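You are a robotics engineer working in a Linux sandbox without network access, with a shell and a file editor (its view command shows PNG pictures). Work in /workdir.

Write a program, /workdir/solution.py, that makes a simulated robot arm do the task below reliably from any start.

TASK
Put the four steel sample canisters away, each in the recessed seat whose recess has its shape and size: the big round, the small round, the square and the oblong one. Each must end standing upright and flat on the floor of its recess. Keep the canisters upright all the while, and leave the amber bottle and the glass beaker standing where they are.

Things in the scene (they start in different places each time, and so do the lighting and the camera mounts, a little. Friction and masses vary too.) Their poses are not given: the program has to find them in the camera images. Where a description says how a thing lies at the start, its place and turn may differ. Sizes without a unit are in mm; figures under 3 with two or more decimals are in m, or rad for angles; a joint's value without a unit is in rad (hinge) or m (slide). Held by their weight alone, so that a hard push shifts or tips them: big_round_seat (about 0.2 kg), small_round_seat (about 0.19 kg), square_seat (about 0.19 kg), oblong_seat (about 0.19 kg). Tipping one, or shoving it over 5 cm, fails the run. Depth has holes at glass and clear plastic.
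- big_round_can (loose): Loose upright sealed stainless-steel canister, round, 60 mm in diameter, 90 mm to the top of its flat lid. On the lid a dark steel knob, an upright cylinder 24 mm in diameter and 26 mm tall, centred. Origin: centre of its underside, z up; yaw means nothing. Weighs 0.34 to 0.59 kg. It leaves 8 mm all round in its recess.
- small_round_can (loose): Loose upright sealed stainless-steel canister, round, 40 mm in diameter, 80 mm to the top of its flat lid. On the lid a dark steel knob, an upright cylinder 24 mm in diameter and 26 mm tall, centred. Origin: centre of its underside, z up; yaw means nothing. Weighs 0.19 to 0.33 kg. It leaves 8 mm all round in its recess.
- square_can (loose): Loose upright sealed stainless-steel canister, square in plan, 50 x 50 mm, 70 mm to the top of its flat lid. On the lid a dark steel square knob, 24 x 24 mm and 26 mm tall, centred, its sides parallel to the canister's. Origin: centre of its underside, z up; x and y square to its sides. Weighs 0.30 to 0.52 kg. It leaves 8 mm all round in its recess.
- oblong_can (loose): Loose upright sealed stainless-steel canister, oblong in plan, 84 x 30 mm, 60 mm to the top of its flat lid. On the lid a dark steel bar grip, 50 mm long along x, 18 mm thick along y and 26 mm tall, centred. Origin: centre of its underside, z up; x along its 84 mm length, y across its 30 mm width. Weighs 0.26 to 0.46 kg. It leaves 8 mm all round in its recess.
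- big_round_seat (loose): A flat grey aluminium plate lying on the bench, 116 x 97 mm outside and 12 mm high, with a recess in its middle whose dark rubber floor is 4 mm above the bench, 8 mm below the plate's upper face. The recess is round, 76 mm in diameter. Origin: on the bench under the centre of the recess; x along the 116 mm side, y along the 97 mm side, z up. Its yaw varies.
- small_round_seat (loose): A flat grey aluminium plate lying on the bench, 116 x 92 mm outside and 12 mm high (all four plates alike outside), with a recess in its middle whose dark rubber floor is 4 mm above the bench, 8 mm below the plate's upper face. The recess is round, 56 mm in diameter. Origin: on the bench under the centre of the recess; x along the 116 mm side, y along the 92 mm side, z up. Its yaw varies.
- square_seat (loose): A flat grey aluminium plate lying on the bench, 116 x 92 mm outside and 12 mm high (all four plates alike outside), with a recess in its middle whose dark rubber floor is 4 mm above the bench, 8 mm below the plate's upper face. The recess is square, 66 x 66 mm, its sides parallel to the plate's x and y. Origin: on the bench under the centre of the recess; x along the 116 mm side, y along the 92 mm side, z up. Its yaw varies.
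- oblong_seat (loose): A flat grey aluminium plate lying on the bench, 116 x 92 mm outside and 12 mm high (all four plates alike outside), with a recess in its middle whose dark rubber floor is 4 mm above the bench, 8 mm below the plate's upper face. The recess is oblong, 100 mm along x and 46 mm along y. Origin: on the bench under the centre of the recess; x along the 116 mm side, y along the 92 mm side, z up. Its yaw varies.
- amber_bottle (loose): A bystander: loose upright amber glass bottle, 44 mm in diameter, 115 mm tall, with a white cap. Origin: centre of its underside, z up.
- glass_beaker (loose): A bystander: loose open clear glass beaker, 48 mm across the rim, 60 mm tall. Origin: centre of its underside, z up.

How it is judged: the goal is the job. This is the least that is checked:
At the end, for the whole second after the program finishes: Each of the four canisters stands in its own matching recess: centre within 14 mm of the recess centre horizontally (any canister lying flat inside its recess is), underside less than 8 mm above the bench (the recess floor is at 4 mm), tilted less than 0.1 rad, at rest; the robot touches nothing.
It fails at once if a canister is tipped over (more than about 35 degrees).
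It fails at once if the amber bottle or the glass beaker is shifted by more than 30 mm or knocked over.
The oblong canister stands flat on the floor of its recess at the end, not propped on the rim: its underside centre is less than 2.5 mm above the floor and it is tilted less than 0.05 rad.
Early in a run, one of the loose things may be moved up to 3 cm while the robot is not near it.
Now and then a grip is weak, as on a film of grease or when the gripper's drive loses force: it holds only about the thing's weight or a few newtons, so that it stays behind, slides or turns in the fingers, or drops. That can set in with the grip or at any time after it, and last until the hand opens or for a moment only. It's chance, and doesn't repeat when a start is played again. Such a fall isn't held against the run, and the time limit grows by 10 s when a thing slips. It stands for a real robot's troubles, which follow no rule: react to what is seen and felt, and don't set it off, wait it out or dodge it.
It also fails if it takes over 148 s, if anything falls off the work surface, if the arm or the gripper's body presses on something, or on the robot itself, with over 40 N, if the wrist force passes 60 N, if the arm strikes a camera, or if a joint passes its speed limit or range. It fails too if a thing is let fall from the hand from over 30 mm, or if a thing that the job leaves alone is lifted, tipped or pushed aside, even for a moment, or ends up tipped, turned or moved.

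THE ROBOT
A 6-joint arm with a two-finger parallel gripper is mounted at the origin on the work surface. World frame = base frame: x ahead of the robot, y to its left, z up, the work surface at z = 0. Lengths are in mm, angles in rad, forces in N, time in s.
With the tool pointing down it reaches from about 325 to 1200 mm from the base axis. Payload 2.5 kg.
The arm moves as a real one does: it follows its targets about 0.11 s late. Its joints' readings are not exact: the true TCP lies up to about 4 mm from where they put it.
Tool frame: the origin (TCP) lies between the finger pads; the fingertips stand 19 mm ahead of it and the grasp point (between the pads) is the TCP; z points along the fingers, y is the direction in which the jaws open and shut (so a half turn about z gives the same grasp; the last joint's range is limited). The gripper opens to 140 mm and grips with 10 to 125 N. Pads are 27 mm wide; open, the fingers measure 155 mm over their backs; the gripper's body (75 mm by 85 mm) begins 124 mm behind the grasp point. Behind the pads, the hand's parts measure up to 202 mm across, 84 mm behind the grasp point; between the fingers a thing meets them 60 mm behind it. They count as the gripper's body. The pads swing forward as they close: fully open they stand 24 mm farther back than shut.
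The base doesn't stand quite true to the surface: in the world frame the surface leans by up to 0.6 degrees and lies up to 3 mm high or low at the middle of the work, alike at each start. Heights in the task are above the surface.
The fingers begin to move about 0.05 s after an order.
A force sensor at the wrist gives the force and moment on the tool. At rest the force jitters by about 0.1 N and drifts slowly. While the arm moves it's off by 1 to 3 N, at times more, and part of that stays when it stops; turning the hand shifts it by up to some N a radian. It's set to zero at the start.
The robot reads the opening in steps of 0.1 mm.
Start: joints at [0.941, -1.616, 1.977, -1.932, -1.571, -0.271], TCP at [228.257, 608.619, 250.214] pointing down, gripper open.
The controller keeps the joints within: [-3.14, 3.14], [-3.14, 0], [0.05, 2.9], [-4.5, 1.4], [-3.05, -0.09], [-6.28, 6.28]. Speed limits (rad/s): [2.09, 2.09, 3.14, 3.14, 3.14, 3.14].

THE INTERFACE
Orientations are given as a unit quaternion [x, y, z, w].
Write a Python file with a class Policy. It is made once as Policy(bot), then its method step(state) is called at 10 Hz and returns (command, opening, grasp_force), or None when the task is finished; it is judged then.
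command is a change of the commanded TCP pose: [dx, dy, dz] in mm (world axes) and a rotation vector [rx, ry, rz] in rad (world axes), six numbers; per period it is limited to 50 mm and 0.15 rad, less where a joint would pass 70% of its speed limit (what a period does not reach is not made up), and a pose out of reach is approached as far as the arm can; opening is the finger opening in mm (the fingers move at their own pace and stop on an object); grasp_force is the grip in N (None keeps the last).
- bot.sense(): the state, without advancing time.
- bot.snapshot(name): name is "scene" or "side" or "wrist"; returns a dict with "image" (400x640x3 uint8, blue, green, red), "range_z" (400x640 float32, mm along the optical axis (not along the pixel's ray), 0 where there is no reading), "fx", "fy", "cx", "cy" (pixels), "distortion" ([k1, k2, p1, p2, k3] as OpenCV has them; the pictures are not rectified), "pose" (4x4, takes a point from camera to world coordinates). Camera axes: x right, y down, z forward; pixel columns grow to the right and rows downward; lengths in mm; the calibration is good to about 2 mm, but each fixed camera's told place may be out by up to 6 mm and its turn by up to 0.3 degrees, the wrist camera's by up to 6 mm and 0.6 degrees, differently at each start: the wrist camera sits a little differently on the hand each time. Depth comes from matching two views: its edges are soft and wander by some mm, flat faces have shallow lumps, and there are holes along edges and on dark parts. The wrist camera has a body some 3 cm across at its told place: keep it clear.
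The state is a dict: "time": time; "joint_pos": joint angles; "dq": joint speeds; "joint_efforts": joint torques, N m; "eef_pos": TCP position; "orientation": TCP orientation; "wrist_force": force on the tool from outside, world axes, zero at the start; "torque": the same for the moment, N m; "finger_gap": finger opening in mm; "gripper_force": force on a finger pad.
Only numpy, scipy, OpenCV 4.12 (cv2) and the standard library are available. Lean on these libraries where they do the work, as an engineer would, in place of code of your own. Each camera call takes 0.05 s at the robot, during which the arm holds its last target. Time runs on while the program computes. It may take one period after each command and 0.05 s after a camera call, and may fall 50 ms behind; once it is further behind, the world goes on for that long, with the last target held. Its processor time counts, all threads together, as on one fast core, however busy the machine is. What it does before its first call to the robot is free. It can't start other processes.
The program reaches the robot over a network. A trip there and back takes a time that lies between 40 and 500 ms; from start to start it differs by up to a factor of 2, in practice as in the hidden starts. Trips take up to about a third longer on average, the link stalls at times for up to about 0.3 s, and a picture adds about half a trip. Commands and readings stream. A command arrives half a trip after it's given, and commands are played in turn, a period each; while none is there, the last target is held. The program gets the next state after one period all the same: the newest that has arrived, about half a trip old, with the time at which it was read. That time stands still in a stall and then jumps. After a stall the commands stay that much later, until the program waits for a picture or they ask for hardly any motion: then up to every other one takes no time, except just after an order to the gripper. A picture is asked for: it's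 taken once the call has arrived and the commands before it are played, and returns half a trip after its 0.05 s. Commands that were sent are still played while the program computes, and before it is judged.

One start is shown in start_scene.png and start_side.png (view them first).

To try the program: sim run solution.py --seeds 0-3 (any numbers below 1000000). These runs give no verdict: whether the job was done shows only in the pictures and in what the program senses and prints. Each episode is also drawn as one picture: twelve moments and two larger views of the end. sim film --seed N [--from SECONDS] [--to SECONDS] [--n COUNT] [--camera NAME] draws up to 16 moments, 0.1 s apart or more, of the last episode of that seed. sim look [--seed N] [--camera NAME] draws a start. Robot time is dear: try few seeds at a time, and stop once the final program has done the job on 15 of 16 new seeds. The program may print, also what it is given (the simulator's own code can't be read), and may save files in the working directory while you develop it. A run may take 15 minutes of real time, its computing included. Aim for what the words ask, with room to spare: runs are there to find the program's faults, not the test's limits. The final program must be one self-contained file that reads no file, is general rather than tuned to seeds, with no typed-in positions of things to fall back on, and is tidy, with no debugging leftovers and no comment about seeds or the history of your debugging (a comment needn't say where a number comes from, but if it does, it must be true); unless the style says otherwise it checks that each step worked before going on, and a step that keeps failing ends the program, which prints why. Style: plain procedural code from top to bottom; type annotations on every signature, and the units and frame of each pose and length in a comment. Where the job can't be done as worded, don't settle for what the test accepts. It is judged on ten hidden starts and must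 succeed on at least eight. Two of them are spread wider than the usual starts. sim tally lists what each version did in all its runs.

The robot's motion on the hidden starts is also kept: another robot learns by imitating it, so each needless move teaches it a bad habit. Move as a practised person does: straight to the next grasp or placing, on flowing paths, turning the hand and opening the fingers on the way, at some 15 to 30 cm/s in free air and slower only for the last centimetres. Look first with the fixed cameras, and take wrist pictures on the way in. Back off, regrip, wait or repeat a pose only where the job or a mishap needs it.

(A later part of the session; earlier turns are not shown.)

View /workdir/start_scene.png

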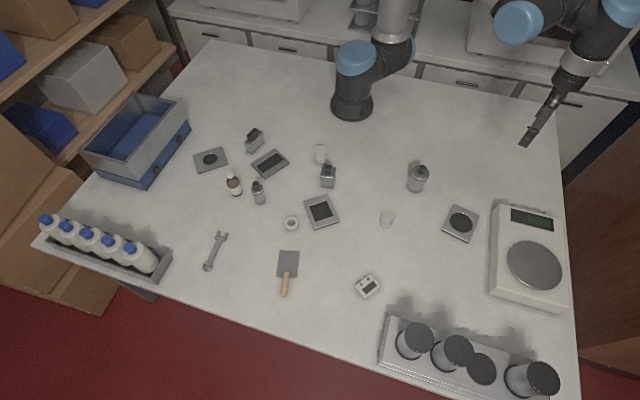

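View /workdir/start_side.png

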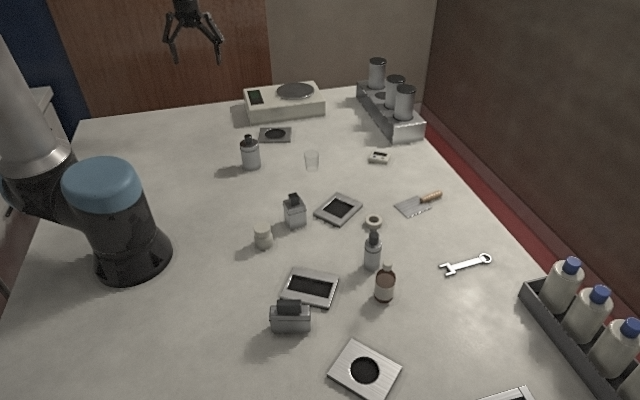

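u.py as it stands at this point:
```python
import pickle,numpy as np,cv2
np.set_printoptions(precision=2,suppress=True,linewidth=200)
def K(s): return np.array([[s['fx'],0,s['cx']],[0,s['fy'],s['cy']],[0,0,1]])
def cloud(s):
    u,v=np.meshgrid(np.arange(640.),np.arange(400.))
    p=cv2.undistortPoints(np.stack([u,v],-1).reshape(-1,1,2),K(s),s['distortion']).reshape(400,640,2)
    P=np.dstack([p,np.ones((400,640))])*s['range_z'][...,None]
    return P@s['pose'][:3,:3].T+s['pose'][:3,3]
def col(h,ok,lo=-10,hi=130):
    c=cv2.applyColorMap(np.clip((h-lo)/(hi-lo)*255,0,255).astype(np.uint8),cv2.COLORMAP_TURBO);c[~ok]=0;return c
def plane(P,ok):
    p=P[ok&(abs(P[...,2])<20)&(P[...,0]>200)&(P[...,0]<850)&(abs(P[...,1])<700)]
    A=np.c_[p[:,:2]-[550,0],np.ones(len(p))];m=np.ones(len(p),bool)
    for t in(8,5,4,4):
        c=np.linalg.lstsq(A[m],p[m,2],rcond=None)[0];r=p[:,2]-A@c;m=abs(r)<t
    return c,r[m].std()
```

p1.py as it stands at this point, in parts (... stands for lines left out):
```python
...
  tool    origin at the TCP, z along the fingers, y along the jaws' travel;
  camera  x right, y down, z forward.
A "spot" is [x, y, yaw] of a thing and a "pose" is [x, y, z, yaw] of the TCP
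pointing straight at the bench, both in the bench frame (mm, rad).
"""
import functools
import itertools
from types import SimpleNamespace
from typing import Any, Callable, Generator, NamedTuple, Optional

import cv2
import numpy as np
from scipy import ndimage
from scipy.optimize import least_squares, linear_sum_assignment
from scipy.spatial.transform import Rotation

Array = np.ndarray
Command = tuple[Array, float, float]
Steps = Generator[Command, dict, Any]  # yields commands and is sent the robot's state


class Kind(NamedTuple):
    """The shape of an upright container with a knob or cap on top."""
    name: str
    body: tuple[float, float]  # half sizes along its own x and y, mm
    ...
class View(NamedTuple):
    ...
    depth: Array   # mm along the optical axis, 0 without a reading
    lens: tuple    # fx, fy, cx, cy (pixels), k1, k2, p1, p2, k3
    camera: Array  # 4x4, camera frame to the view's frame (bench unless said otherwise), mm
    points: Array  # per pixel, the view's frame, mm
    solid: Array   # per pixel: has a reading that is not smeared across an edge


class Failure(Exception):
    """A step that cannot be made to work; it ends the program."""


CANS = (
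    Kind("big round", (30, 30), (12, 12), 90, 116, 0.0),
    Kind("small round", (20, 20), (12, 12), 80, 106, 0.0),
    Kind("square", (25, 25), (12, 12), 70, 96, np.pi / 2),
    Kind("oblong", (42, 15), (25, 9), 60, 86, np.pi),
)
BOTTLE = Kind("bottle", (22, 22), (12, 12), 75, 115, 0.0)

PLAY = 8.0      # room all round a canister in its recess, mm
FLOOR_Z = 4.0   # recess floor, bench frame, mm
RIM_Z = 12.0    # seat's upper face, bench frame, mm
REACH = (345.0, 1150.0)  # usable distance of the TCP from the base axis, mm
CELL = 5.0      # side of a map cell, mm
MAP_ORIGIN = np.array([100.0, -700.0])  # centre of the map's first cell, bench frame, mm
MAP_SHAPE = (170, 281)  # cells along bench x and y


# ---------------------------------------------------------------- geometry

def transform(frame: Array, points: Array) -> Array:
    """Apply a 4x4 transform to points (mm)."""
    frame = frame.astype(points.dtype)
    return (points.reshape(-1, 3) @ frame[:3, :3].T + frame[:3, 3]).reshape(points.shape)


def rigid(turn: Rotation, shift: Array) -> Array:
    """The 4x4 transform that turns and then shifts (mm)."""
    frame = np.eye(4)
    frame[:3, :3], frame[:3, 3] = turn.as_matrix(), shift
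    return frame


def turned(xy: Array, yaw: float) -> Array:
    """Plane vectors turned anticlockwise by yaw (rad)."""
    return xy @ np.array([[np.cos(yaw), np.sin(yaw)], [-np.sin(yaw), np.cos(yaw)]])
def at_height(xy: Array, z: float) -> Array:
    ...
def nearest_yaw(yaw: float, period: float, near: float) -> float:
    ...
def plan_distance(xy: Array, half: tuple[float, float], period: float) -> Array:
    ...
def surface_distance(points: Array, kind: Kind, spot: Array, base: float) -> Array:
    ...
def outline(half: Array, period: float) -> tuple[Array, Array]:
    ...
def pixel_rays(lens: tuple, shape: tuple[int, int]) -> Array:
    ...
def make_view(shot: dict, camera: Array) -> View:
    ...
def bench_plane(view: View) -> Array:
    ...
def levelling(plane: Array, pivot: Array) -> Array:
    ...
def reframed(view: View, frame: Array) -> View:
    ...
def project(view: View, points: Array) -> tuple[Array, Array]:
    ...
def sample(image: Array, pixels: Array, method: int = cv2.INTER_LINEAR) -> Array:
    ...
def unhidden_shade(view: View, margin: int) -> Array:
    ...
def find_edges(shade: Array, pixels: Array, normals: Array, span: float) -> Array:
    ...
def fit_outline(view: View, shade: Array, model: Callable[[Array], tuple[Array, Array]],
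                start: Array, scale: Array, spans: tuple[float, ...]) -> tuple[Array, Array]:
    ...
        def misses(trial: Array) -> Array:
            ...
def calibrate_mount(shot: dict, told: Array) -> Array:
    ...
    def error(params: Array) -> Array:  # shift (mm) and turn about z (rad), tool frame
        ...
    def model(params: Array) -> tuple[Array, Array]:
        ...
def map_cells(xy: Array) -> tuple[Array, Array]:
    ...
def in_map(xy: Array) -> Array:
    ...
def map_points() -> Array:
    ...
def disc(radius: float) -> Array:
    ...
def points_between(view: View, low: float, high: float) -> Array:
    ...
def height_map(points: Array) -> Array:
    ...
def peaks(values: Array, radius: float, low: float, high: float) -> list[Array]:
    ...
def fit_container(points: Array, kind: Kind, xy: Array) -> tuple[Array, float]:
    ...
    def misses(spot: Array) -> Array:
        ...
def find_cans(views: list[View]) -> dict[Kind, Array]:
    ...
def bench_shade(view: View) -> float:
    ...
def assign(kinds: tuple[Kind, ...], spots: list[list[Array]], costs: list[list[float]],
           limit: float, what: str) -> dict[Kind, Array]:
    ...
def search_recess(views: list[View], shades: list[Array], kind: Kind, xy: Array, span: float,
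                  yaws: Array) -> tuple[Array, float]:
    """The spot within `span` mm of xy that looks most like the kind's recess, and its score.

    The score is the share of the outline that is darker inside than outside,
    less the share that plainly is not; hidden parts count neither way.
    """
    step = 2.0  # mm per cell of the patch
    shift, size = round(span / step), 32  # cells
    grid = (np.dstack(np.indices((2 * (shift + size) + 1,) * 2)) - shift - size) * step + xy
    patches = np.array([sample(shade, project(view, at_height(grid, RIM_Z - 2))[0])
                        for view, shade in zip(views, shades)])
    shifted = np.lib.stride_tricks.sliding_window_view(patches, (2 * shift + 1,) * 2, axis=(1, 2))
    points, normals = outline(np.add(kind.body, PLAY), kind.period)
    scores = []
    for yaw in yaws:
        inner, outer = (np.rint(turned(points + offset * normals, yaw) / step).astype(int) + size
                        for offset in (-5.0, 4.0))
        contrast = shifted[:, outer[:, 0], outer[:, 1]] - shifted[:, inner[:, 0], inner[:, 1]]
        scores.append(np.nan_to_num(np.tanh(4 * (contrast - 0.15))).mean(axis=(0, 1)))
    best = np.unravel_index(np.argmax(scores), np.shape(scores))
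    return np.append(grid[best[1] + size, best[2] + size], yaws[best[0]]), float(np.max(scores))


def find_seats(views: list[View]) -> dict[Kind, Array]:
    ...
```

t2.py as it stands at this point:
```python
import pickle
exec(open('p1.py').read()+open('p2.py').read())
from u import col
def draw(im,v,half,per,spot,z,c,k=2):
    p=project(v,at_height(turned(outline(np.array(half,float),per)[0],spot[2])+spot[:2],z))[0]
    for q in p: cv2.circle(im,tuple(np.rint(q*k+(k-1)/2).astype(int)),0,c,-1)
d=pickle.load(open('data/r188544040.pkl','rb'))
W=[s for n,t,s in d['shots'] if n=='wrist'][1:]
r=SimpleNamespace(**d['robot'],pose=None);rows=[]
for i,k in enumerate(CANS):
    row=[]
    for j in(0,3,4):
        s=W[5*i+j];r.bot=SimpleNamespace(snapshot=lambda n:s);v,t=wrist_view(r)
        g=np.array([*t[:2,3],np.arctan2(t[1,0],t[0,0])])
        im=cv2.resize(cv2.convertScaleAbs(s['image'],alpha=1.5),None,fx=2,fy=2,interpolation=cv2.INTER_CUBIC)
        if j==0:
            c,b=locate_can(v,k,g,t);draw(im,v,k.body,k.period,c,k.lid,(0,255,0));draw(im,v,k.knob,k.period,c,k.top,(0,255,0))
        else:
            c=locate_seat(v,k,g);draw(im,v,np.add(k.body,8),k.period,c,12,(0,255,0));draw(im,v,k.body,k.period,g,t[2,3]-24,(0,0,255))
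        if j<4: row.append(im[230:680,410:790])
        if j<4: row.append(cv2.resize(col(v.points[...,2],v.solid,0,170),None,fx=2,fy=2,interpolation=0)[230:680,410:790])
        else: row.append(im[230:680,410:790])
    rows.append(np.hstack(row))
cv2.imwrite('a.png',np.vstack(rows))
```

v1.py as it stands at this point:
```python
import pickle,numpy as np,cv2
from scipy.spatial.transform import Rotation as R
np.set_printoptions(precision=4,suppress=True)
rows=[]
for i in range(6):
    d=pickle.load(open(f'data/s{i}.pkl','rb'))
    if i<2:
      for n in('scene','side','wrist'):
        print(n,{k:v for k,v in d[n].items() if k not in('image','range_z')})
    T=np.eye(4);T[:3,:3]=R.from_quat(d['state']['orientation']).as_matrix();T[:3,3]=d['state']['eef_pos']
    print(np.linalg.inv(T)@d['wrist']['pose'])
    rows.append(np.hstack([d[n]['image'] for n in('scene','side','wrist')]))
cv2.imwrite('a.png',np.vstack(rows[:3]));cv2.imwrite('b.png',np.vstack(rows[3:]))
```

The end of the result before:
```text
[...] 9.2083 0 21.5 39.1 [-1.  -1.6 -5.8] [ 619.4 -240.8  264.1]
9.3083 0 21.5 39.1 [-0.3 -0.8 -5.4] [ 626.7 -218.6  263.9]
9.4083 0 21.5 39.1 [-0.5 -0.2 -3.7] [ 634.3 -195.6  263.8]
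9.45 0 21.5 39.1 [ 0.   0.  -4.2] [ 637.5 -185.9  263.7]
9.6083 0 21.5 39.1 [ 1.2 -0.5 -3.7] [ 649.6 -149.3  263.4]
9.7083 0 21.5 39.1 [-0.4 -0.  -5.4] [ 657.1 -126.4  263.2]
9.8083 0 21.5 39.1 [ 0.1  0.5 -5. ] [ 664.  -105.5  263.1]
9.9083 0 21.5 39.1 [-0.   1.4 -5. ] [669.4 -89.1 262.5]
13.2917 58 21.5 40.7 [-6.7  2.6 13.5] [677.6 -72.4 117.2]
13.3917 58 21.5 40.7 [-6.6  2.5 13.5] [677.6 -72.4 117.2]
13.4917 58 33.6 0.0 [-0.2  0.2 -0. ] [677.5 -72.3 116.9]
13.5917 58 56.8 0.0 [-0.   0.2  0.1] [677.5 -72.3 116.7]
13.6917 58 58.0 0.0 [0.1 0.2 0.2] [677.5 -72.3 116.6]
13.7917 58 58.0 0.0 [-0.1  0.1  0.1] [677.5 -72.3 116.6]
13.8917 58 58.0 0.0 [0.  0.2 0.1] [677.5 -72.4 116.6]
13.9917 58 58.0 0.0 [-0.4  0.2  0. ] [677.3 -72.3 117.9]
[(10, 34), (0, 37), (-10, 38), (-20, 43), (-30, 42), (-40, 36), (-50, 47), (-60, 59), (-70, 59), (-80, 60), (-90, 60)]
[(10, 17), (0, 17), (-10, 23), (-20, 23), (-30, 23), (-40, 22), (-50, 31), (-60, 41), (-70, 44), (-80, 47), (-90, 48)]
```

```bash
cd /workdir; python3 - <<'E'
s=open('p1.py').read()
import re
s=re.sub(r' *DBG and .*\n','',s).replace('DBG=False\n','')
s=s.replace('from types import SimpleNamespace\n','')
s=s.replace("Steps = Generator[Command, dict, Any]  # yields commands and is sent the robot's state","Steps = Generator[Command, None, Any]  # yields one command per period")
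s=s.replace('''class Failure(Exception):''','''class Sighting(NamedTuple):
    """A canister as the wrist camera measures it."""
    knob: Array   # centre of its knob's top, bench frame, mm
    foot: Array   # centre of its underside, bench frame, mm
    yaw: float    # bench frame, rad
    tilt: float   # from upright, rad
    whole: bool   # its knob and its lid are seen at their full size


class Robot:
    """What is known of the robot and what it was last told."""
    bot: Any
    state: dict
    bench: Array       # 4x4, world frame to bench frame, mm
    told_mount: Array  # 4x4, wrist camera frame to tool frame as the robot tells it, mm
    mount: Array       # the same as calibrated
    rise: float        # how far the true TCP stands above its reading, bench frame, mm
    pose: Array        # commanded pose, bench frame, mm and rad
    sent: Array        # the same as the controller has it: 4x4, tool frame to world frame, mm
    opening: float     # commanded finger opening, mm
    start_yaw: float   # the hand's yaw at the start, bench frame, rad


class Scene:
    """What is known of the things on the bench."""
    cans: dict[Kind, Array]   # spots, bench frame, mm and rad
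    seats: dict[Kind, Array]  # spots, bench frame, mm and rad
    heights: Array            # map of the top of everything, bench frame, mm


class Mishap(Exception):
    """A step that went wrong and left the hand empty; the canister is tried again."""


class Failure(Exception):''')
s=s.replace('''MAP_SHAPE = (170, 281)  # cells along bench x and y
''','''MAP_SHAPE = (170, 281)  # cells along bench x and y

TIP = 19.0        # fingertips, tool frame z, mm
GRASP = 24.0      # TCP above the lid in a grasp, mm
OPEN = 52.0       # finger opening round a knob, mm
GRIP = 40.0       # grip force, N
TRAVEL_Z = 180.0  # TCP of the empty hand between canisters, bench frame, mm
CARRY_Z = 40.0    # lowest underside of a carried canister, bench frame, mm
HOVER_Z = 35.0    # its underside when the seat is pictured, bench frame, mm
PERIOD = 0.1      # s per command
SPEED = 280.0     # in free air, mm/s
CARRY_SPEED = 220.0  # with a canister, mm/s
METRIC = np.array([1.0, 1.0, 1.0, 200.0])  # path length of a pose's parts, mm per mm and per rad
TRIES = 4
''')
s=s.replace('''    shift, size = round''','''    band = 3.0 if len(views) == 1 and views[0].camera[2, 3] < 600 else 4.5  # mm beside the outline
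    shift, size = round''',1).replace("len(views) == 1 and ","")
s=s.replace("for offset in (-5.0, 4.0))","for offset in (-band, band))")
s=s.replace('''        scores.append(np.nan_to_num(np.tanh(4 * (contrast - 0.15))).mean(axis=(0, 1)))
''','''        each = np.nan_to_num(np.tanh(4 * (contrast - 0.15))).mean(axis=1)
        # Cameras disagree by some mm, so each may take its best from close by.
        close_by = ndimage.maximum_filter(each, (1, 5, 5))
        scores.append((0.8 * close_by + 0.2 * each).mean(axis=0))
''')
s+='''

def off_hand(points: Array, tool: Array, gap: float, margin: float) -> Array:
    """The bench points over `margin` mm from a hand open by `gap` mm (tool: 4x4, to bench)."""
    local = transform(np.linalg.inv(tool), points)
    x, y, z = abs(local[:, 0]) - margin, abs(local[:, 1]) - gap / 2, local[:, 2] - margin
    on_pads = (x < 15) & (y > -margin) & (y < 18 + margin) & (z < TIP)
    on_body = (x < 45) & (y < 55 + margin) & (z < -25)
    return points[~(on_pads | on_body)]


def enclose(xy: Array, period: float) -> tuple[Array, Array, float]:
    """Centre, half sizes (long first, mm) and yaw (rad) of the shape round some plane points."""
    if not period:
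        centre, radius = cv2.minEnclosingCircle(xy.astype(np.float32))
        return np.array(centre), np.array([radius, radius]), 0.0
    centre, sides, degrees = cv2.minAreaRect(xy.astype(np.float32))
    yaw = np.radians(degrees) + (sides[0] < sides[1]) * np.pi / 2
    return np.array(centre), np.sort(sides)[::-1] / 2, float(yaw)


def measure_can(cloud: Array, crown: Array, kind: Kind) -> Optional[Sighting]:
    """Fit a knob's top and a lid, two parallel planes, to the bench points (mm) round a crown."""
    origin = np.median(crown, axis=0)
    near = cloud - origin
    near = near[np.linalg.norm(near[:, :2], axis=1) < np.hypot(*kind.body) + 6]
    design, plane = at_height(near[:, :2], 1.0), np.zeros(3)
    step = kind.top - kind.lid  # mm
    for tolerance in (6.0, 4.0, 2.5, 1.5, 1.0):  # mm
        on_lid = near[:, 2] < design @ plane - step / 2
        level = near[:, 2] + step * on_lid
        flat = abs(level - design @ plane) < tolerance
        if min(np.sum(flat & on_lid), np.sum(flat & ~on_lid)) < 40:
            return None
        plane = np.linalg.lstsq(design[flat], level[flat], rcond=None)[0]
    axis = np.append(-plane[:2], 1) / np.hypot(np.hypot(*plane[:2]), 1)
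    plan = near[:, :2] + step * np.outer(on_lid, axis[:2])
    centre, knob_half, _ = enclose(plan[flat & ~on_lid], kind.period)
    _, lid_half, yaw = enclose(plan[flat], kind.period)
    whole = (np.all(abs(knob_half + 0.8 - kind.knob) < 2.2)
             and np.all(abs(lid_half / kind.body - 0.95) < 0.14))
    knob = origin + np.append(centre, plane @ np.append(centre, 1))
    return Sighting(knob, knob - kind.top * axis, yaw, float(np.arccos(axis[2])), bool(whole))


def locate_can(cloud: Array, kind: Kind, xy: Array, span: float,
               base: tuple[float, float]) -> Optional[Sighting]:
    """The canister within `span` of xy whose underside is in the range `base` (bench, mm)."""
    heights = height_map(cloud)
    found = []
    for peak in peaks(heights, 30, kind.top + base[0], kind.top + base[1] + 5):
        if np.linalg.norm(peak - xy) < span + kind.knob[0]:
            brim = heights[map_cells(peak)] - 8  # bench frame, mm
            parts = ndimage.label(heights > brim, np.ones((3, 3)))[0]
            high = cloud[cloud[:, 2] > brim]
            crown = high[parts[map_cells(high[:, :2])] == parts[map_cells(peak)]]
            seen = measure_can(cloud, crown.astype(float), kind)
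            if seen and base[0] < seen.foot[2] < base[1]:
                found.append(seen)
    return min(found, key=lambda can: (not can.whole, np.linalg.norm(can.knob[:2] - xy)),
               default=None)


def locate_seat(view: View, kind: Kind, guess: Array) -> Optional[Array]:
    """The spot of a seat near the spot `guess`, if a wrist view shows enough of its recess."""
    shade = unhidden_shade(view, 2)
    rim, normals = outline(np.add(kind.body, PLAY), kind.period)
    yaws = guess[2] + (np.linspace(-0.36, 0.36, 9) if kind.period else np.zeros(1))

    def model(spot: Array, outward: float = 0.0) -> tuple[Array, Array]:
        return (at_height(turned(rim + outward * normals, spot[2]) + spot[:2], RIM_Z),
                at_height(turned(normals, spot[2] + np.pi / 2), 0.0))

    for span in (14.0, 44.0):  # mm
        start, _ = search_recess([view], [shade], kind, guess[:2], span, yaws)
        spot, on_edge = fit_outline(view, shade, model, start, np.array([5, 5, 0.1]), (6, 3))
        # A true rim has the plate's face outside it and a drop inside it.
        heights = np.where(view.depth > 0, view.points[..., 2], np.float32(FLOOR_Z))
        inside, outside = (sample(heights, project(view, model(spot, outward)[0])[0],
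                                  cv2.INTER_NEAREST) for outward in (-3.0, 3.5))
        seen = normals[on_edge & (abs(outside - RIM_Z) < 3) & (abs(inside - RIM_Z) > 3)]
        if len(seen) >= 13 and np.linalg.eigvalsh(seen.T @ seen)[0] > 2.9:
            return spot
    return None


def glass_map(view: View) -> Array:
    """The height (mm) of clear glass over each map cell; it shows as pale holes in the depth."""
    holes = cv2.morphologyEx((view.depth == 0).astype(np.uint8), cv2.MORPH_OPEN, np.ones((4, 4)))
    _, parts = cv2.connectedComponents(holes)
    shades = np.bincount(parts.ravel(), view.shade.ravel()) / np.bincount(parts.ravel())
    pale = holes * (shades > bench_shade(view) - 0.3)[parts]
    glass = cv2.dilate(pale, np.ones((3, 3))).astype(np.float32)
    beaker = 60.0  # its height, mm
    pixels, depths = project(view, np.stack([at_height(map_points(), z)
                                             for z in (5, beaker / 2, beaker - 5)], axis=2))
    in_hole = sample(glass, pixels, cv2.INTER_NEAREST) > 0
    hidden = sample(view.depth, pixels, cv2.INTER_NEAREST) < depths
    return np.float32(beaker) * (in_hole.any(axis=2) & (in_hole | hidden).all(axis=2))


def footprint(kind: Kind, spot: Array, margin: float) -> Array:
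    """Which map cells lie within `margin` mm of a canister at a spot."""
    local = turned(map_points() - spot[:2], -spot[2])
    return plan_distance(local, kind.body, kind.period) < margin


# ---------------------------------------------------------------- looking

def tool_frame(state: dict) -> Array:
    """The tool's reading as a 4x4 transform, tool frame to world frame, mm."""
    return rigid(Rotation.from_quat(state["orientation"]), state["eef_pos"])


def measured_pose(robot: Robot) -> Array:
    """The pose at which the hand was last read, bench frame, mm and rad."""
    tool = robot.bench @ tool_frame(robot.state)
    return np.append(tool[:3, 3] + [0, 0, robot.rise], np.arctan2(tool[1, 0], tool[0, 0]))


def levelled(view: View) -> View:
    """A fixed camera's view with its errors of tilt and height taken out."""
    return reframed(view, levelling(bench_plane(view), view.camera[:3, 3]))


def survey(robot: Robot) -> Scene:
    """Find the bench, calibrate the wrist camera and find the things, before moving."""
    *shots, wrist = (robot.bot.snapshot(name) for name in ("scene", "side", "wrist"))
    views = [make_view(shot, shot["pose"]) for shot in shots]  # world frame
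    robot.bench = levelling(np.mean([bench_plane(view) for view in views], axis=0), np.zeros(3))
    robot.sent, robot.rise = tool_frame(robot.state), 0.0
    robot.pose = measured_pose(robot)
    robot.start_yaw = robot.pose[3]
    robot.told_mount = np.linalg.inv(robot.sent) @ wrist["pose"]
    robot.mount = calibrate_mount(wrist, robot.told_mount)

    views = [levelled(reframed(view, robot.bench)) for view in views]
    scene = Scene()
    scene.cans, scene.seats = find_cans(views), find_seats(views)
    scene.heights = np.max([np.maximum(height_map(points_between(view, 8, 220)), glass_map(view))
                            for view in views], axis=0)
    return scene


def review(robot: Robot, scene: Scene, kind: Kind) -> None:
    """Catch up with things that were moved, while the fingers close on a canister."""
    shot = robot.bot.snapshot("scene")
    view = levelled(make_view(shot, robot.bench @ shot["pose"]))
    cloud = off_hand(points_between(view, 8, 135), robot.bench @ robot.sent, 2 * kind.knob[1], 20)
    scene.heights = np.max([scene.heights, height_map(cloud), glass_map(view)], axis=0)
    seat = scene.seats[kind]
    yaws = seat[2] + (np.linspace(-0.39, 0.39, 7) if kind.period else np.zeros(1))
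    spot, score = search_recess([view], [unhidden_shade(view, 1)], kind, seat[:2], 40, yaws)
    if score > 0.5 and np.linalg.norm(spot[:2] - seat[:2]) > 9:
        scene.seats[kind] = spot


def wrist_look(robot: Robot, gap: float) -> tuple[View, Array]:
    """A wrist view and its points of tall things (bench frame, mm), the fingers `gap` mm apart.

    The bench in the picture also tells how high the hand really is.
    """
    shot = robot.bot.snapshot("wrist")
    tool = robot.bench @ shot["pose"] @ np.linalg.inv(robot.told_mount)  # tool to bench, mm
    view = make_view(shot, tool @ robot.mount)
    level = levelling(bench_plane(view), tool[:3, 3])
    rise = (level @ tool - tool)[2, 3]
    robot.pose, robot.rise = robot.pose + [0, 0, rise - robot.rise, 0], rise
    view = reframed(view, level)
    return view, off_hand(points_between(view, 25, 175), level @ tool, gap, 2)


# ---------------------------------------------------------------- planning

def best_order(scene: Scene, start: Array) -> tuple[Kind, ...]:
    """The order of the canisters with the least empty travel from `start` (bench frame, mm)."""
    def empty_travel(order: tuple[Kind, ...]) -> float:
        stops = [start[:2]] + [scene.seats[kind][:2] for kind in order]
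        return sum(np.linalg.norm(scene.cans[kind][:2] - stop) for kind, stop in zip(order, stops))

    return min(itertools.permutations(CANS), key=empty_travel)


def hand_yaw(robot: Robot, kind: Kind, yaw: float) -> float:
    """The hand's yaw that suits a thing's with the least turn and no wound-up wrist (rad)."""
    yaw = nearest_yaw(yaw, kind.period, robot.pose[3])
    wound = yaw - robot.start_yaw
    if abs(wound) > np.pi and abs(yaw - robot.pose[3]) > 0.5:
        yaw -= np.sign(wound) * kind.period
    return yaw


def bowed_routes(start: Array, goal: Array) -> tuple[Array, Array]:
    """Straight and bowed routes between two poses (bench frame), and their lengths in mm.

    A route that comes too close to the robot's base counts as far longer.
    """
    t = np.linspace(0, 1, 41)[:, None]
    chord = goal[:2] - start[:2]
    aside = np.append(turned(chord, np.pi / 2) / max(1.0, np.linalg.norm(chord) / 400), [0, 0])
    bows = np.array(list(itertools.product(np.linspace(-0.72, 0.72, 13), repeat=2)))
    swing = bows @ np.hstack([3 * t * (1 - t) ** 2, 3 * t ** 2 * (1 - t)]).T
    routes = start + t * (goal - start) + swing[..., None] * aside
    lengths = np.linalg.norm(np.diff(routes[..., :2], axis=1), axis=2).sum(axis=1)
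    intrusion = REACH[0] - np.linalg.norm(routes[..., :2], axis=2).min(axis=1)
    return routes, lengths + 100 * np.maximum(intrusion, 0)


def carry_route(heights: Array, kind: Kind, start: Array, goal: Array, hang: float) -> Array:
    """Poses (bench frame) that carry a canister, its underside `hang` mm below the TCP.

    The route goes round tall things where that is not much longer than going over them.
    """
    routes, lengths = bowed_routes(start, goal)
    rim = np.vstack([outline(np.array(kind.body), kind.period)[0][::3], [0, 0]])
    swept = map_cells(routes[:, :, None, :2] + [turned(rim, yaw) for yaw in routes[0, :, 3]])
    close, wide = (cv2.dilate(heights, disc(room))[swept].max(axis=2) for room in (20, 40))
    under_hand = ndimage.maximum_filter(heights, round(170 / CELL))[map_cells(routes[..., :2])]
    clear = np.maximum(np.maximum(close + 24, CARRY_Z) + hang, under_hand - 10)  # TCP's z, mm
    best = np.argmin(lengths * (1 + np.maximum(wide - 20, 0).mean(axis=1) / 150)
                     + 2.5 * clear.max(axis=1))
    route, clear = routes[best], clear[best]
    # One arch over all that must be cleared, with sloping sides.
    clear = np.minimum(np.maximum.accumulate(clear), np.maximum.accumulate(clear[::-1])[::-1])
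    apart = np.linalg.norm(route[:, None, :2] - route[:, :2], axis=2)
    route[:, 2] = np.max(clear - 0.5 * np.maximum(apart - 25, 0), axis=1)
    return np.vstack([route, goal])


def trajectory(corners: Array, blend: int, speed: float, accel: float) -> Array:
    """A pose per period through corner poses (bench frame), each rounded over `blend` mm.

    `speed` is in mm/s and `accel` in mm/s^2.
    """
    corners = corners * METRIC
    run = np.append(0, np.cumsum(np.linalg.norm(np.diff(corners, axis=0), axis=1)))
    along = np.linspace(0, run[-1], int(run[-1]) + 3)
    path = np.column_stack([np.interp(along, run, column) for column in corners.T])
    half = min(blend, len(path) - 1)
    path = np.pad(path, ((half, half), (0, 0)), "reflect", reflect_type="odd")
    path = ndimage.uniform_filter1d(path, 2 * half + 1, axis=0)[half:-half]

    steps = np.linalg.norm(np.diff(path, axis=0), axis=1) + 1e-6
    headings = np.diff(path, axis=0) / steps[:, None]
    curvature = np.linalg.norm(np.diff(headings, axis=0), axis=1) / steps[1:] + 1e-9
    squared = np.pad(np.minimum(speed ** 2, 1.5 * accel / curvature), 1)
    ramp = 2 * accel * np.append(0, np.cumsum(steps))
    squared = np.minimum.accumulate(squared - ramp) + ramp
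    squared = np.minimum.accumulate((squared + ramp)[::-1])[::-1] - ramp
    speeds = np.sqrt(np.maximum(squared, 1e-6))
    times = np.append(0, np.cumsum(2 * steps / (speeds[1:] + speeds[:-1])))
    ticks = np.linspace(0, times[-1], int(np.ceil(times[-1] / PERIOD)) + 1)[1:]
    return np.column_stack([np.interp(ticks, times, column) for column in path.T]) / METRIC


# ---------------------------------------------------------------- moving

def command(robot: Robot, pose: Array) -> Command:
    """The command that takes the target to a pose (bench frame, mm and rad)."""
    down = rigid(Rotation.from_euler("xz", [np.pi, pose[3]]), pose[:3] - [0, 0, robot.rise])
    goal = np.linalg.inv(robot.bench) @ down  # tool frame to world frame, mm
    turn = Rotation.from_matrix(goal[:3, :3] @ robot.sent[:3, :3].T).as_rotvec()
    shift = goal[:3, 3] - robot.sent[:3, 3]
    robot.sent, robot.pose = goal, pose
    return np.concatenate([shift, turn]), robot.opening, GRIP


def move(robot: Robot, corners: list, blend: int, speed: float, accel: float) -> Steps:
    """Move through corner poses (bench frame); blend in mm, speed in mm/s, accel in mm/s^2."""
    for pose in trajectory(np.array([robot.pose, *corners]), blend, speed, accel):
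        yield command(robot, pose)


def travel(robot: Robot, goal: Array) -> Steps:
    """Take the empty hand over everything to a pose (bench frame, mm and rad)."""
    ends = np.array([robot.pose, goal])
    if np.linalg.norm(goal[:2] - robot.pose[:2]) > 60:
        ends[:, 2] = np.maximum(ends[:, 2], TRAVEL_Z)
    else:
        ends[:, 2] = ends[:, 2].max()
    routes, lengths = bowed_routes(*ends)
    yield from move(robot, [*routes[np.argmin(lengths)], goal], 40, SPEED, 700)


def check_hold(robot: Robot, scene: Scene, kind: Kind) -> None:
    """Raise a mishap if the fingers have shut past the knob, noting where that was."""
    if robot.state["finger_gap"] < 2 * kind.knob[1] - 7:
        scene.cans[kind] = measured_pose(robot)[[0, 1, 3]]
        raise Mishap("it slipped out of the fingers")


# ---------------------------------------------------------------- the job

def approach(robot: Robot, scene: Scene, kind: Kind) -> Steps:
    """Come in over a canister and return its sighting."""
    robot.opening = OPEN
    spot = scene.cans[kind]
    scene.heights[footprint(kind, spot, 16)] = 0
    z = low = max(kind.top + 52, 150.0)  # TCP for the picture, bench frame, mm
    for _ in range(TRIES + 1):
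        yield from travel(robot, np.array([*spot[:2], z, hand_yaw(robot, kind, spot[2])]))
        _, cloud = wrist_look(robot, OPEN)
        can = locate_can(cloud, kind, spot[:2], z - low + 70, (-4, 24))
        if can and can.whole and z == low and np.linalg.norm(can.knob[:2] - spot[:2]) < 60:
            scene.heights = np.maximum(scene.heights, height_map(cloud[cloud[:, 2] < 125]))
            scene.cans[kind] = np.append(can.knob[:2], can.yaw)
            return can
        if can and (z > low or np.linalg.norm(can.knob[:2] - spot[:2]) > 3):
            spot, z = np.append(can.knob[:2], can.yaw), low
        else:
            z += 70
    raise Failure(f"the {kind.name} canister is not to be found standing")


def grasp(robot: Robot, scene: Scene, kind: Kind, can: Sighting) -> Steps:
    """Take a canister by its knob; return how far below the TCP its underside is (mm)."""
    hang = kind.lid + GRASP + min(25 * can.tilt, 6)
    pose = np.array([*can.knob[:2], can.foot[2] + hang, hand_yaw(robot, kind, can.yaw)])
    free = robot.state["wrist_force"][2]  # world frame, N
    for step in move(robot, [pose + [0, 0, 35, 0], pose], 12, 160, 500):
        yield step
        if robot.state["wrist_force"][2] > free + 12:
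            raise Mishap("the fingers met something on the way down")
    width = 2 * kind.knob[1]  # mm
    for robot.opening in (width + 8, width + 1, width - 2, 0):
        yield command(robot, pose)
    review(robot, scene, kind)
    scene.heights[footprint(kind, scene.cans[kind], 18)] = 0
    yield command(robot, pose)
    if abs(robot.state["finger_gap"] - width) > 6:
        raise Mishap("the fingers did not close on its knob")
    return hang


def carry(robot: Robot, scene: Scene, kind: Kind, spot: Array, hang: float) -> Steps:
    """Carry the canister, hanging `hang` mm below the TCP, to just over a spot (bench frame)."""
    goal = np.array([*spot[:2], HOVER_Z + hang, hand_yaw(robot, kind, spot[2])])
    route = carry_route(scene.heights, kind, robot.pose, goal, hang)
    for step in move(robot, list(route), 22, CARRY_SPEED, 600):
        yield step
        check_hold(robot, scene, kind)


def bring_over_seat(robot: Robot, scene: Scene, kind: Kind, hang: float) -> Steps:
    """Carry the canister to its seat; return the pose (bench frame) that stands it in the recess."""
    # The canister hides part of the recess; these shifts (along and across the hand, mm) bare it.
    for shift in ([-4, 0], [-30, 0], [-45, 35], [-45, -35], [-70, 0]):
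        seat = scene.seats[kind]
        aside = turned(np.array(shift), hand_yaw(robot, kind, seat[2]))
        yield from carry(robot, scene, kind, seat + np.append(aside, 0), hang)
        view, cloud = wrist_look(robot, robot.state["finger_gap"])
        held = locate_can(cloud, kind, robot.pose[:2], 25, (HOVER_Z - 22, HOVER_Z + 25))
        seat = locate_seat(view, kind, seat)
        if held is None or seat is None:
            continue
        scene.seats[kind] = seat
        hand = view.camera @ np.linalg.inv(robot.mount)  # tool frame to bench frame, mm
        hang = hand[2, 3] - held.foot[2]
        yaw = hand_yaw(robot, kind, seat[2])
        lead = turned(held.foot[:2] - hand[:2, 3], yaw - robot.pose[3])  # underside from TCP, mm
        xy = seat[:2] - lead
        if np.linalg.norm(xy - robot.pose[:2]) > 18 or robot.pose[2] - hang < RIM_Z + 10:
            yield from carry(robot, scene, kind, np.append(xy, yaw), hang)
        lean = kind.body[0] * max(held.tilt - 0.02, 0)  # its lowest edge below its underside, mm
        return np.array([*xy, FLOOR_Z + hang + lean, yaw])
    raise Failure(f"the wrist camera does not find the {kind.name} seat under the canister")


def lower(robot: Robot, scene: Scene, kind: Kind, pose: Array) -> Steps:
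    """Lower the canister to a pose (bench frame) until it bears; return whether it got there."""
    free = robot.state["wrist_force"][2]  # world frame, N
    up = np.array([0, 0, 1.0, 0])
    for step in move(robot, [pose + 17 * up, pose + 0.5 * up], 6, 70, 250):
        yield step
        check_hold(robot, scene, kind)
        if robot.state["wrist_force"][2] > free + 10:
            yield command(robot, np.array([*robot.pose[:2], measured_pose(robot)[2], pose[3]]))
            return robot.pose[2] < pose[2] + 4
    for depth in np.arange(0, 3, 0.15):  # mm
        yield command(robot, pose - depth * up)
        if robot.state["wrist_force"][2] > free + 2.5:
            break
    return True


def release(robot: Robot, scene: Scene, kind: Kind) -> Steps:
    """Let go, and see that the canister stands flat on the floor of its recess."""
    robot.opening = OPEN
    for _ in range(2):
        yield command(robot, robot.pose)
    _, cloud = wrist_look(robot, OPEN)
    can = locate_can(cloud, kind, robot.pose[:2], 30, (-4, 24))
    scene.cans[kind] = robot.pose[[0, 1, 3]]
    if (can is None or abs(can.foot[2] - FLOOR_Z) > 2 or can.tilt > 0.045
            or np.linalg.norm(can.knob[:2] - scene.seats[kind][:2]) > 13):
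        raise Mishap("it did not stand flat in its recess")
    scene.heights[footprint(kind, scene.cans[kind], 3)] = FLOOR_Z + kind.top


def put_away(robot: Robot, scene: Scene, kind: Kind) -> Steps:
    """One try at taking a canister from where it stands to its recess."""
    can = yield from approach(robot, scene, kind)
    if (abs(can.foot[2] - FLOOR_Z) < 1.5 and can.tilt < 0.035
            and np.linalg.norm(can.knob[:2] - scene.seats[kind][:2]) < 20):  # it fell in
        scene.heights[footprint(kind, scene.cans[kind], 3)] = FLOOR_Z + kind.top
        return
    hang = yield from grasp(robot, scene, kind, can)
    for _ in range(TRIES):
        pose = yield from bring_over_seat(robot, scene, kind, hang)
        if (yield from lower(robot, scene, kind, pose)):
            yield from release(robot, scene, kind)
            return
    raise Failure(f"the {kind.name} canister keeps catching on the rim of its recess")


def do_job(robot: Robot) -> Steps:
    """Put all four canisters away and lift the hand clear."""
    scene = survey(robot)
    for kind in best_order(scene, robot.pose):
        for _ in range(TRIES):
            try:
                yield from put_away(robot, scene, kind)
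                break
            except Mishap as mishap:
                print(f"{robot.state['time']:.1f} s, {kind.name} canister: {mishap}")
                z = max(robot.pose[2], measured_pose(robot)[2])  # bench frame, mm
                yield command(robot, np.array([*robot.pose[:2], z, robot.pose[3]]))
        else:
            raise Failure(f"{TRIES} tries at the {kind.name} canister went wrong")
    yield from move(robot, [robot.pose + [0, 0, 60, 0]], 1, SPEED, 700)
    print("All four canisters stand in their recesses.")


class Policy:
    """Plays the job's commands, one per period."""

    def __init__(self, bot: Any) -> None:
        cv2.setNumThreads(1)
        self.robot = Robot()
        self.robot.bot = bot
        self.steps = do_job(self.robot)

    def step(self, state: dict) -> Optional[Command]:
        self.robot.state = state
        try:
            return next(self.steps, None)
        except Failure as failure:
            print(f"Stopped: {failure}")
            return None
'''
open('solution.py','w').write(s)
E
cat > t2.py <<'E'
import pickle,time
from types import SimpleNamespace
from solution import *
from u import col
cv2.setNumThreads(1)
d=pickle.load(open('data/r188544040.pkl','rb'))
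W=[s for n,t,s in d['shots'] if n=='wrist'][1:]
r=SimpleNamespace(**d['robot'],pose=np.zeros(4),rise=0)
for i,k in enumerate(CANS):
    for j in range(5):
        t0=time.process_time()
        s=W[5*i+j];r.bot=SimpleNamespace(snapshot=lambda n:s);v,cl=wrist_look(r,58 if j<2 else 2*k.knob[1]-2);t=v.camera@np.linalg.inv(r.mount)
        g=np.array([*t[:2,3],np.arctan2(t[1,0],t[0,0])])
        c=locate_can(cl,k,g[:2],50,(-4,60));st=locate_seat(v,k,g) if j>2 else None;t1=time.process_time()-t0
        rim,no=outline(np.array(k.knob),k.period)
        def model(sp):
            p=turned(rim,sp[2])+sp[:2];f=np.sum(turned(no,sp[2])*(v.camera[:2,3]-p),1)>0
            return np.c_[p,c.knob[2]-26*f],at_height(turned(no,sp[2]+np.pi/2),0.)
        sp,on=fit_outline(v,v.shade,model,np.r_[c.knob[:2],c.yaw],np.array([3,3,.1]),(4,2))
        print(k.name,j,'knob',turned(c.knob[:2]-g[:2],-g[2]),'edge',turned(sp[:2]-g[:2],-g[2]),on.mean().round(2),'foot',turned(c.foot[:2]-g[:2],-g[2]),round(t[2,3]-c.foot[2]-k.lid,2),round(c.tilt,3),round(nearest_yaw(c.yaw,k.period,g[2])-g[2],3),c.whole,st,round(t1,3))
rows=[]
for i in range(6):
    d=pickle.load(open(f'data/s{i}.pkl','rb'));r=Robot();r.state=d['state'];r.bot=SimpleNamespace(snapshot=lambda n:d[n])
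    t0=time.process_time();sc=survey(r);print(time.process_time()-t0)
    im=cv2.resize(col(sc.heights,sc.heights>0),None,fx=4,fy=4,interpolation=0)
    for k in best_order(sc,r.pose):
        c,s=sc.cans[k],sc.seats[k];sc.heights[footprint(k,c,16)]=0;y=c[2] if k.period else 0;t0=time.process_time()
        ro=carry_route(sc.heights,k,np.r_[c[:2],k.lid+24,y],np.r_[s[:2],k.lid+59,nearest_yaw(s[2],k.period,y)],k.lid+24)
        sc.heights[footprint(k,s,3)]=k.top;print('  ',k.name,ro[:,2].max()-k.lid-24,time.process_time()-t0)
        cv2.polylines(im,[((ro[:,:2]-MAP_ORIGIN)/5*4+2)[:,::-1].astype(np.int32)],False,(255,255,255))
    rows.append(im[60:600,100:1040])
cv2.imwrite('a.png',np.vstack([np.hstack(rows[k:k+2]) for k in(0,2,4)]))
E
OPENBLAS_NUM_THREADS=1 python3 t2.py
```

View /workdir/a.png

```text
big round 0 knob [-6.09 -4.37] edge [-6.87 -3.78] 0.85 foot [-6.35 -4.58] 84.33 0.003 0.0 True None 0.101
big round 1 knob [-2.9  -1.33] edge [-3.86 -0.79] 0.83 foot [-3.18 -1.26] 75.99 0.002 0.0 True None 0.048
big round 2 knob [1.84 0.51] edge [1.14 1.14] 0.54 foot [1.77 0.39] 24.16 0.001 0.0 True None 0.041
big round 3 knob [ 1.6  -0.11] edge [0.85 0.19] 0.6 foot [1.01 0.36] 24.14 0.007 0.0 True [676.84 -72.99   1.11] 0.062
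big round 4 knob [ 1.62 -0.49] edge [1.18 0.09] 0.5 foot [ 1.12 -0.07] 24.16 0.006 0.0 True [676.79 -73.27   1.19] 0.063
small round 0 knob [15.51 -9.91] edge [ 15.03 -10.5 ] 0.54 foot [ 15.97 -10.43] 82.84 0.007 0.0 True None 0.022
small round 1 knob [ 14.32 -10.86] edge [ 13.77 -11.54] 0.6 foot [ 14.41 -11.43] 75.99 0.005 0.0 True None 0.03
small round 2 knob [ 2.12 -0.13] edge [1.95 0.73] 0.58 foot [ 2.43 -0.53] 24.18 0.005 0.0 False None 0.031
small round 3 knob [1.69 0.11] edge [1.7  0.79] 0.62 foot [1.56 0.46] 24.16 0.004 0.0 False [505.25 406.25   1.2 ] 0.053
small round 4 knob [ 1.69 -0.61] edge [1.6  0.35] 0.62 foot [ 1.54 -0.23] 24.17 0.004 0.0 False [505.46 406.2    1.21] 0.05
square 0 knob [-0.59 -4.84] edge [-1.14 -4.7 ] 0.75 foot [-0.98 -4.86] 79.71 0.004 0.019 True None 0.032
square 1 knob [-0.38 -4.4 ] edge [-1.53 -4.3 ] 0.85 foot [-1.21 -4.3 ] 75.84 0.009 0.007 True None 0.028
square 2 knob [2.22 0.15] edge [1.51 0.91] 0.56 foot [1.07 0.24] 24.11 0.012 -0.011 False None 0.035
square 3 knob [1.8  0.15] edge [1.31 0.92] 0.85 foot [0.71 0.34] 24.08 0.011 -0.006 False [413.03 186.78   1.19] 0.045
square 4 knob [1.93 0.18] edge [1.35 0.86] 0.81 foot [0.6 0.5] 24.07 0.014 -0.011 False [413.18 186.77   1.2 ] 0.038
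oblong 0 knob [-1.92 -5.48] edge [-2.68 -5.01] 0.98 foot [-1.81 -5.62] 83.0 0.002 -0.036 True None 0.024
oblong 1 knob [-1.72 -4.99] edge [-2.94 -4.94] 0.92 foot [-1.71 -4.93] 75.98 0.001 -0.043 True None 0.027
oblong 2 knob [1.52 0.02] edge [ 0.91 -0.31] 0.77 foot [1.11 0.3 ] 23.99 0.006 -0.013 False None 0.026
oblong 3 knob [1.32 0.47] edge [0.51 0.06] 0.5 foot [1.47 0.58] 24.06 0.002 0.017 False None 0.069
oblong 4 knob [ 1.33 -0.06] edge [ 0.5 -0.5] 0.54 foot [1.43 0.27] 24.07 0.004 -0.05 False [ 476.26 -416.33    2.8 ] 0.052
0.453487226
   oblong 83.38131713867188 0.011911359000000399
   big round 40.6513671875 0.012199945999999962
   square 84.0 0.010978315000000016
   small round 84.0 0.01146507200000002
0.34214023000000005
   oblong 45.09223937988281 0.01220518600000009
   big round 41.542724609375 0.013031493000000172
   square 42.263671875 0.012357192000000072
   small round 41.350341796875 0.012016738000000249
0.4061042450000003
   small round 42.92962646484375 0.017262549000000238
   big round 87.28451538085938 0.017231728000000057
   square 84.0 0.01667430000000003
   oblong 44.045257568359375 0.014891758000000088
0.4896373629999995
   small round 44.551727294921875 0.015593347000000257
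   big round 42.010528564453125 0.014175365000000717
   oblong 84.0 0.01505365900000033
   square 86.37577819824219 0.01388705899999998
0.48262359900000007
   oblong 40.104148864746094 0.01718756699999968
   square 41.20916748046875 0.015043269000000414
   small round 42.36384582519531 0.015510111000000215
   big round 40.17620849609375 0.015470894999999985
0.5593785709999999
   oblong 41.77180480957031 0.01615593400000037
   square 46.25360107421875 0.01485412699999955
   big round 84.0 0.015735600000000183
   small round 44.09083557128906 0.016133576999999732
```

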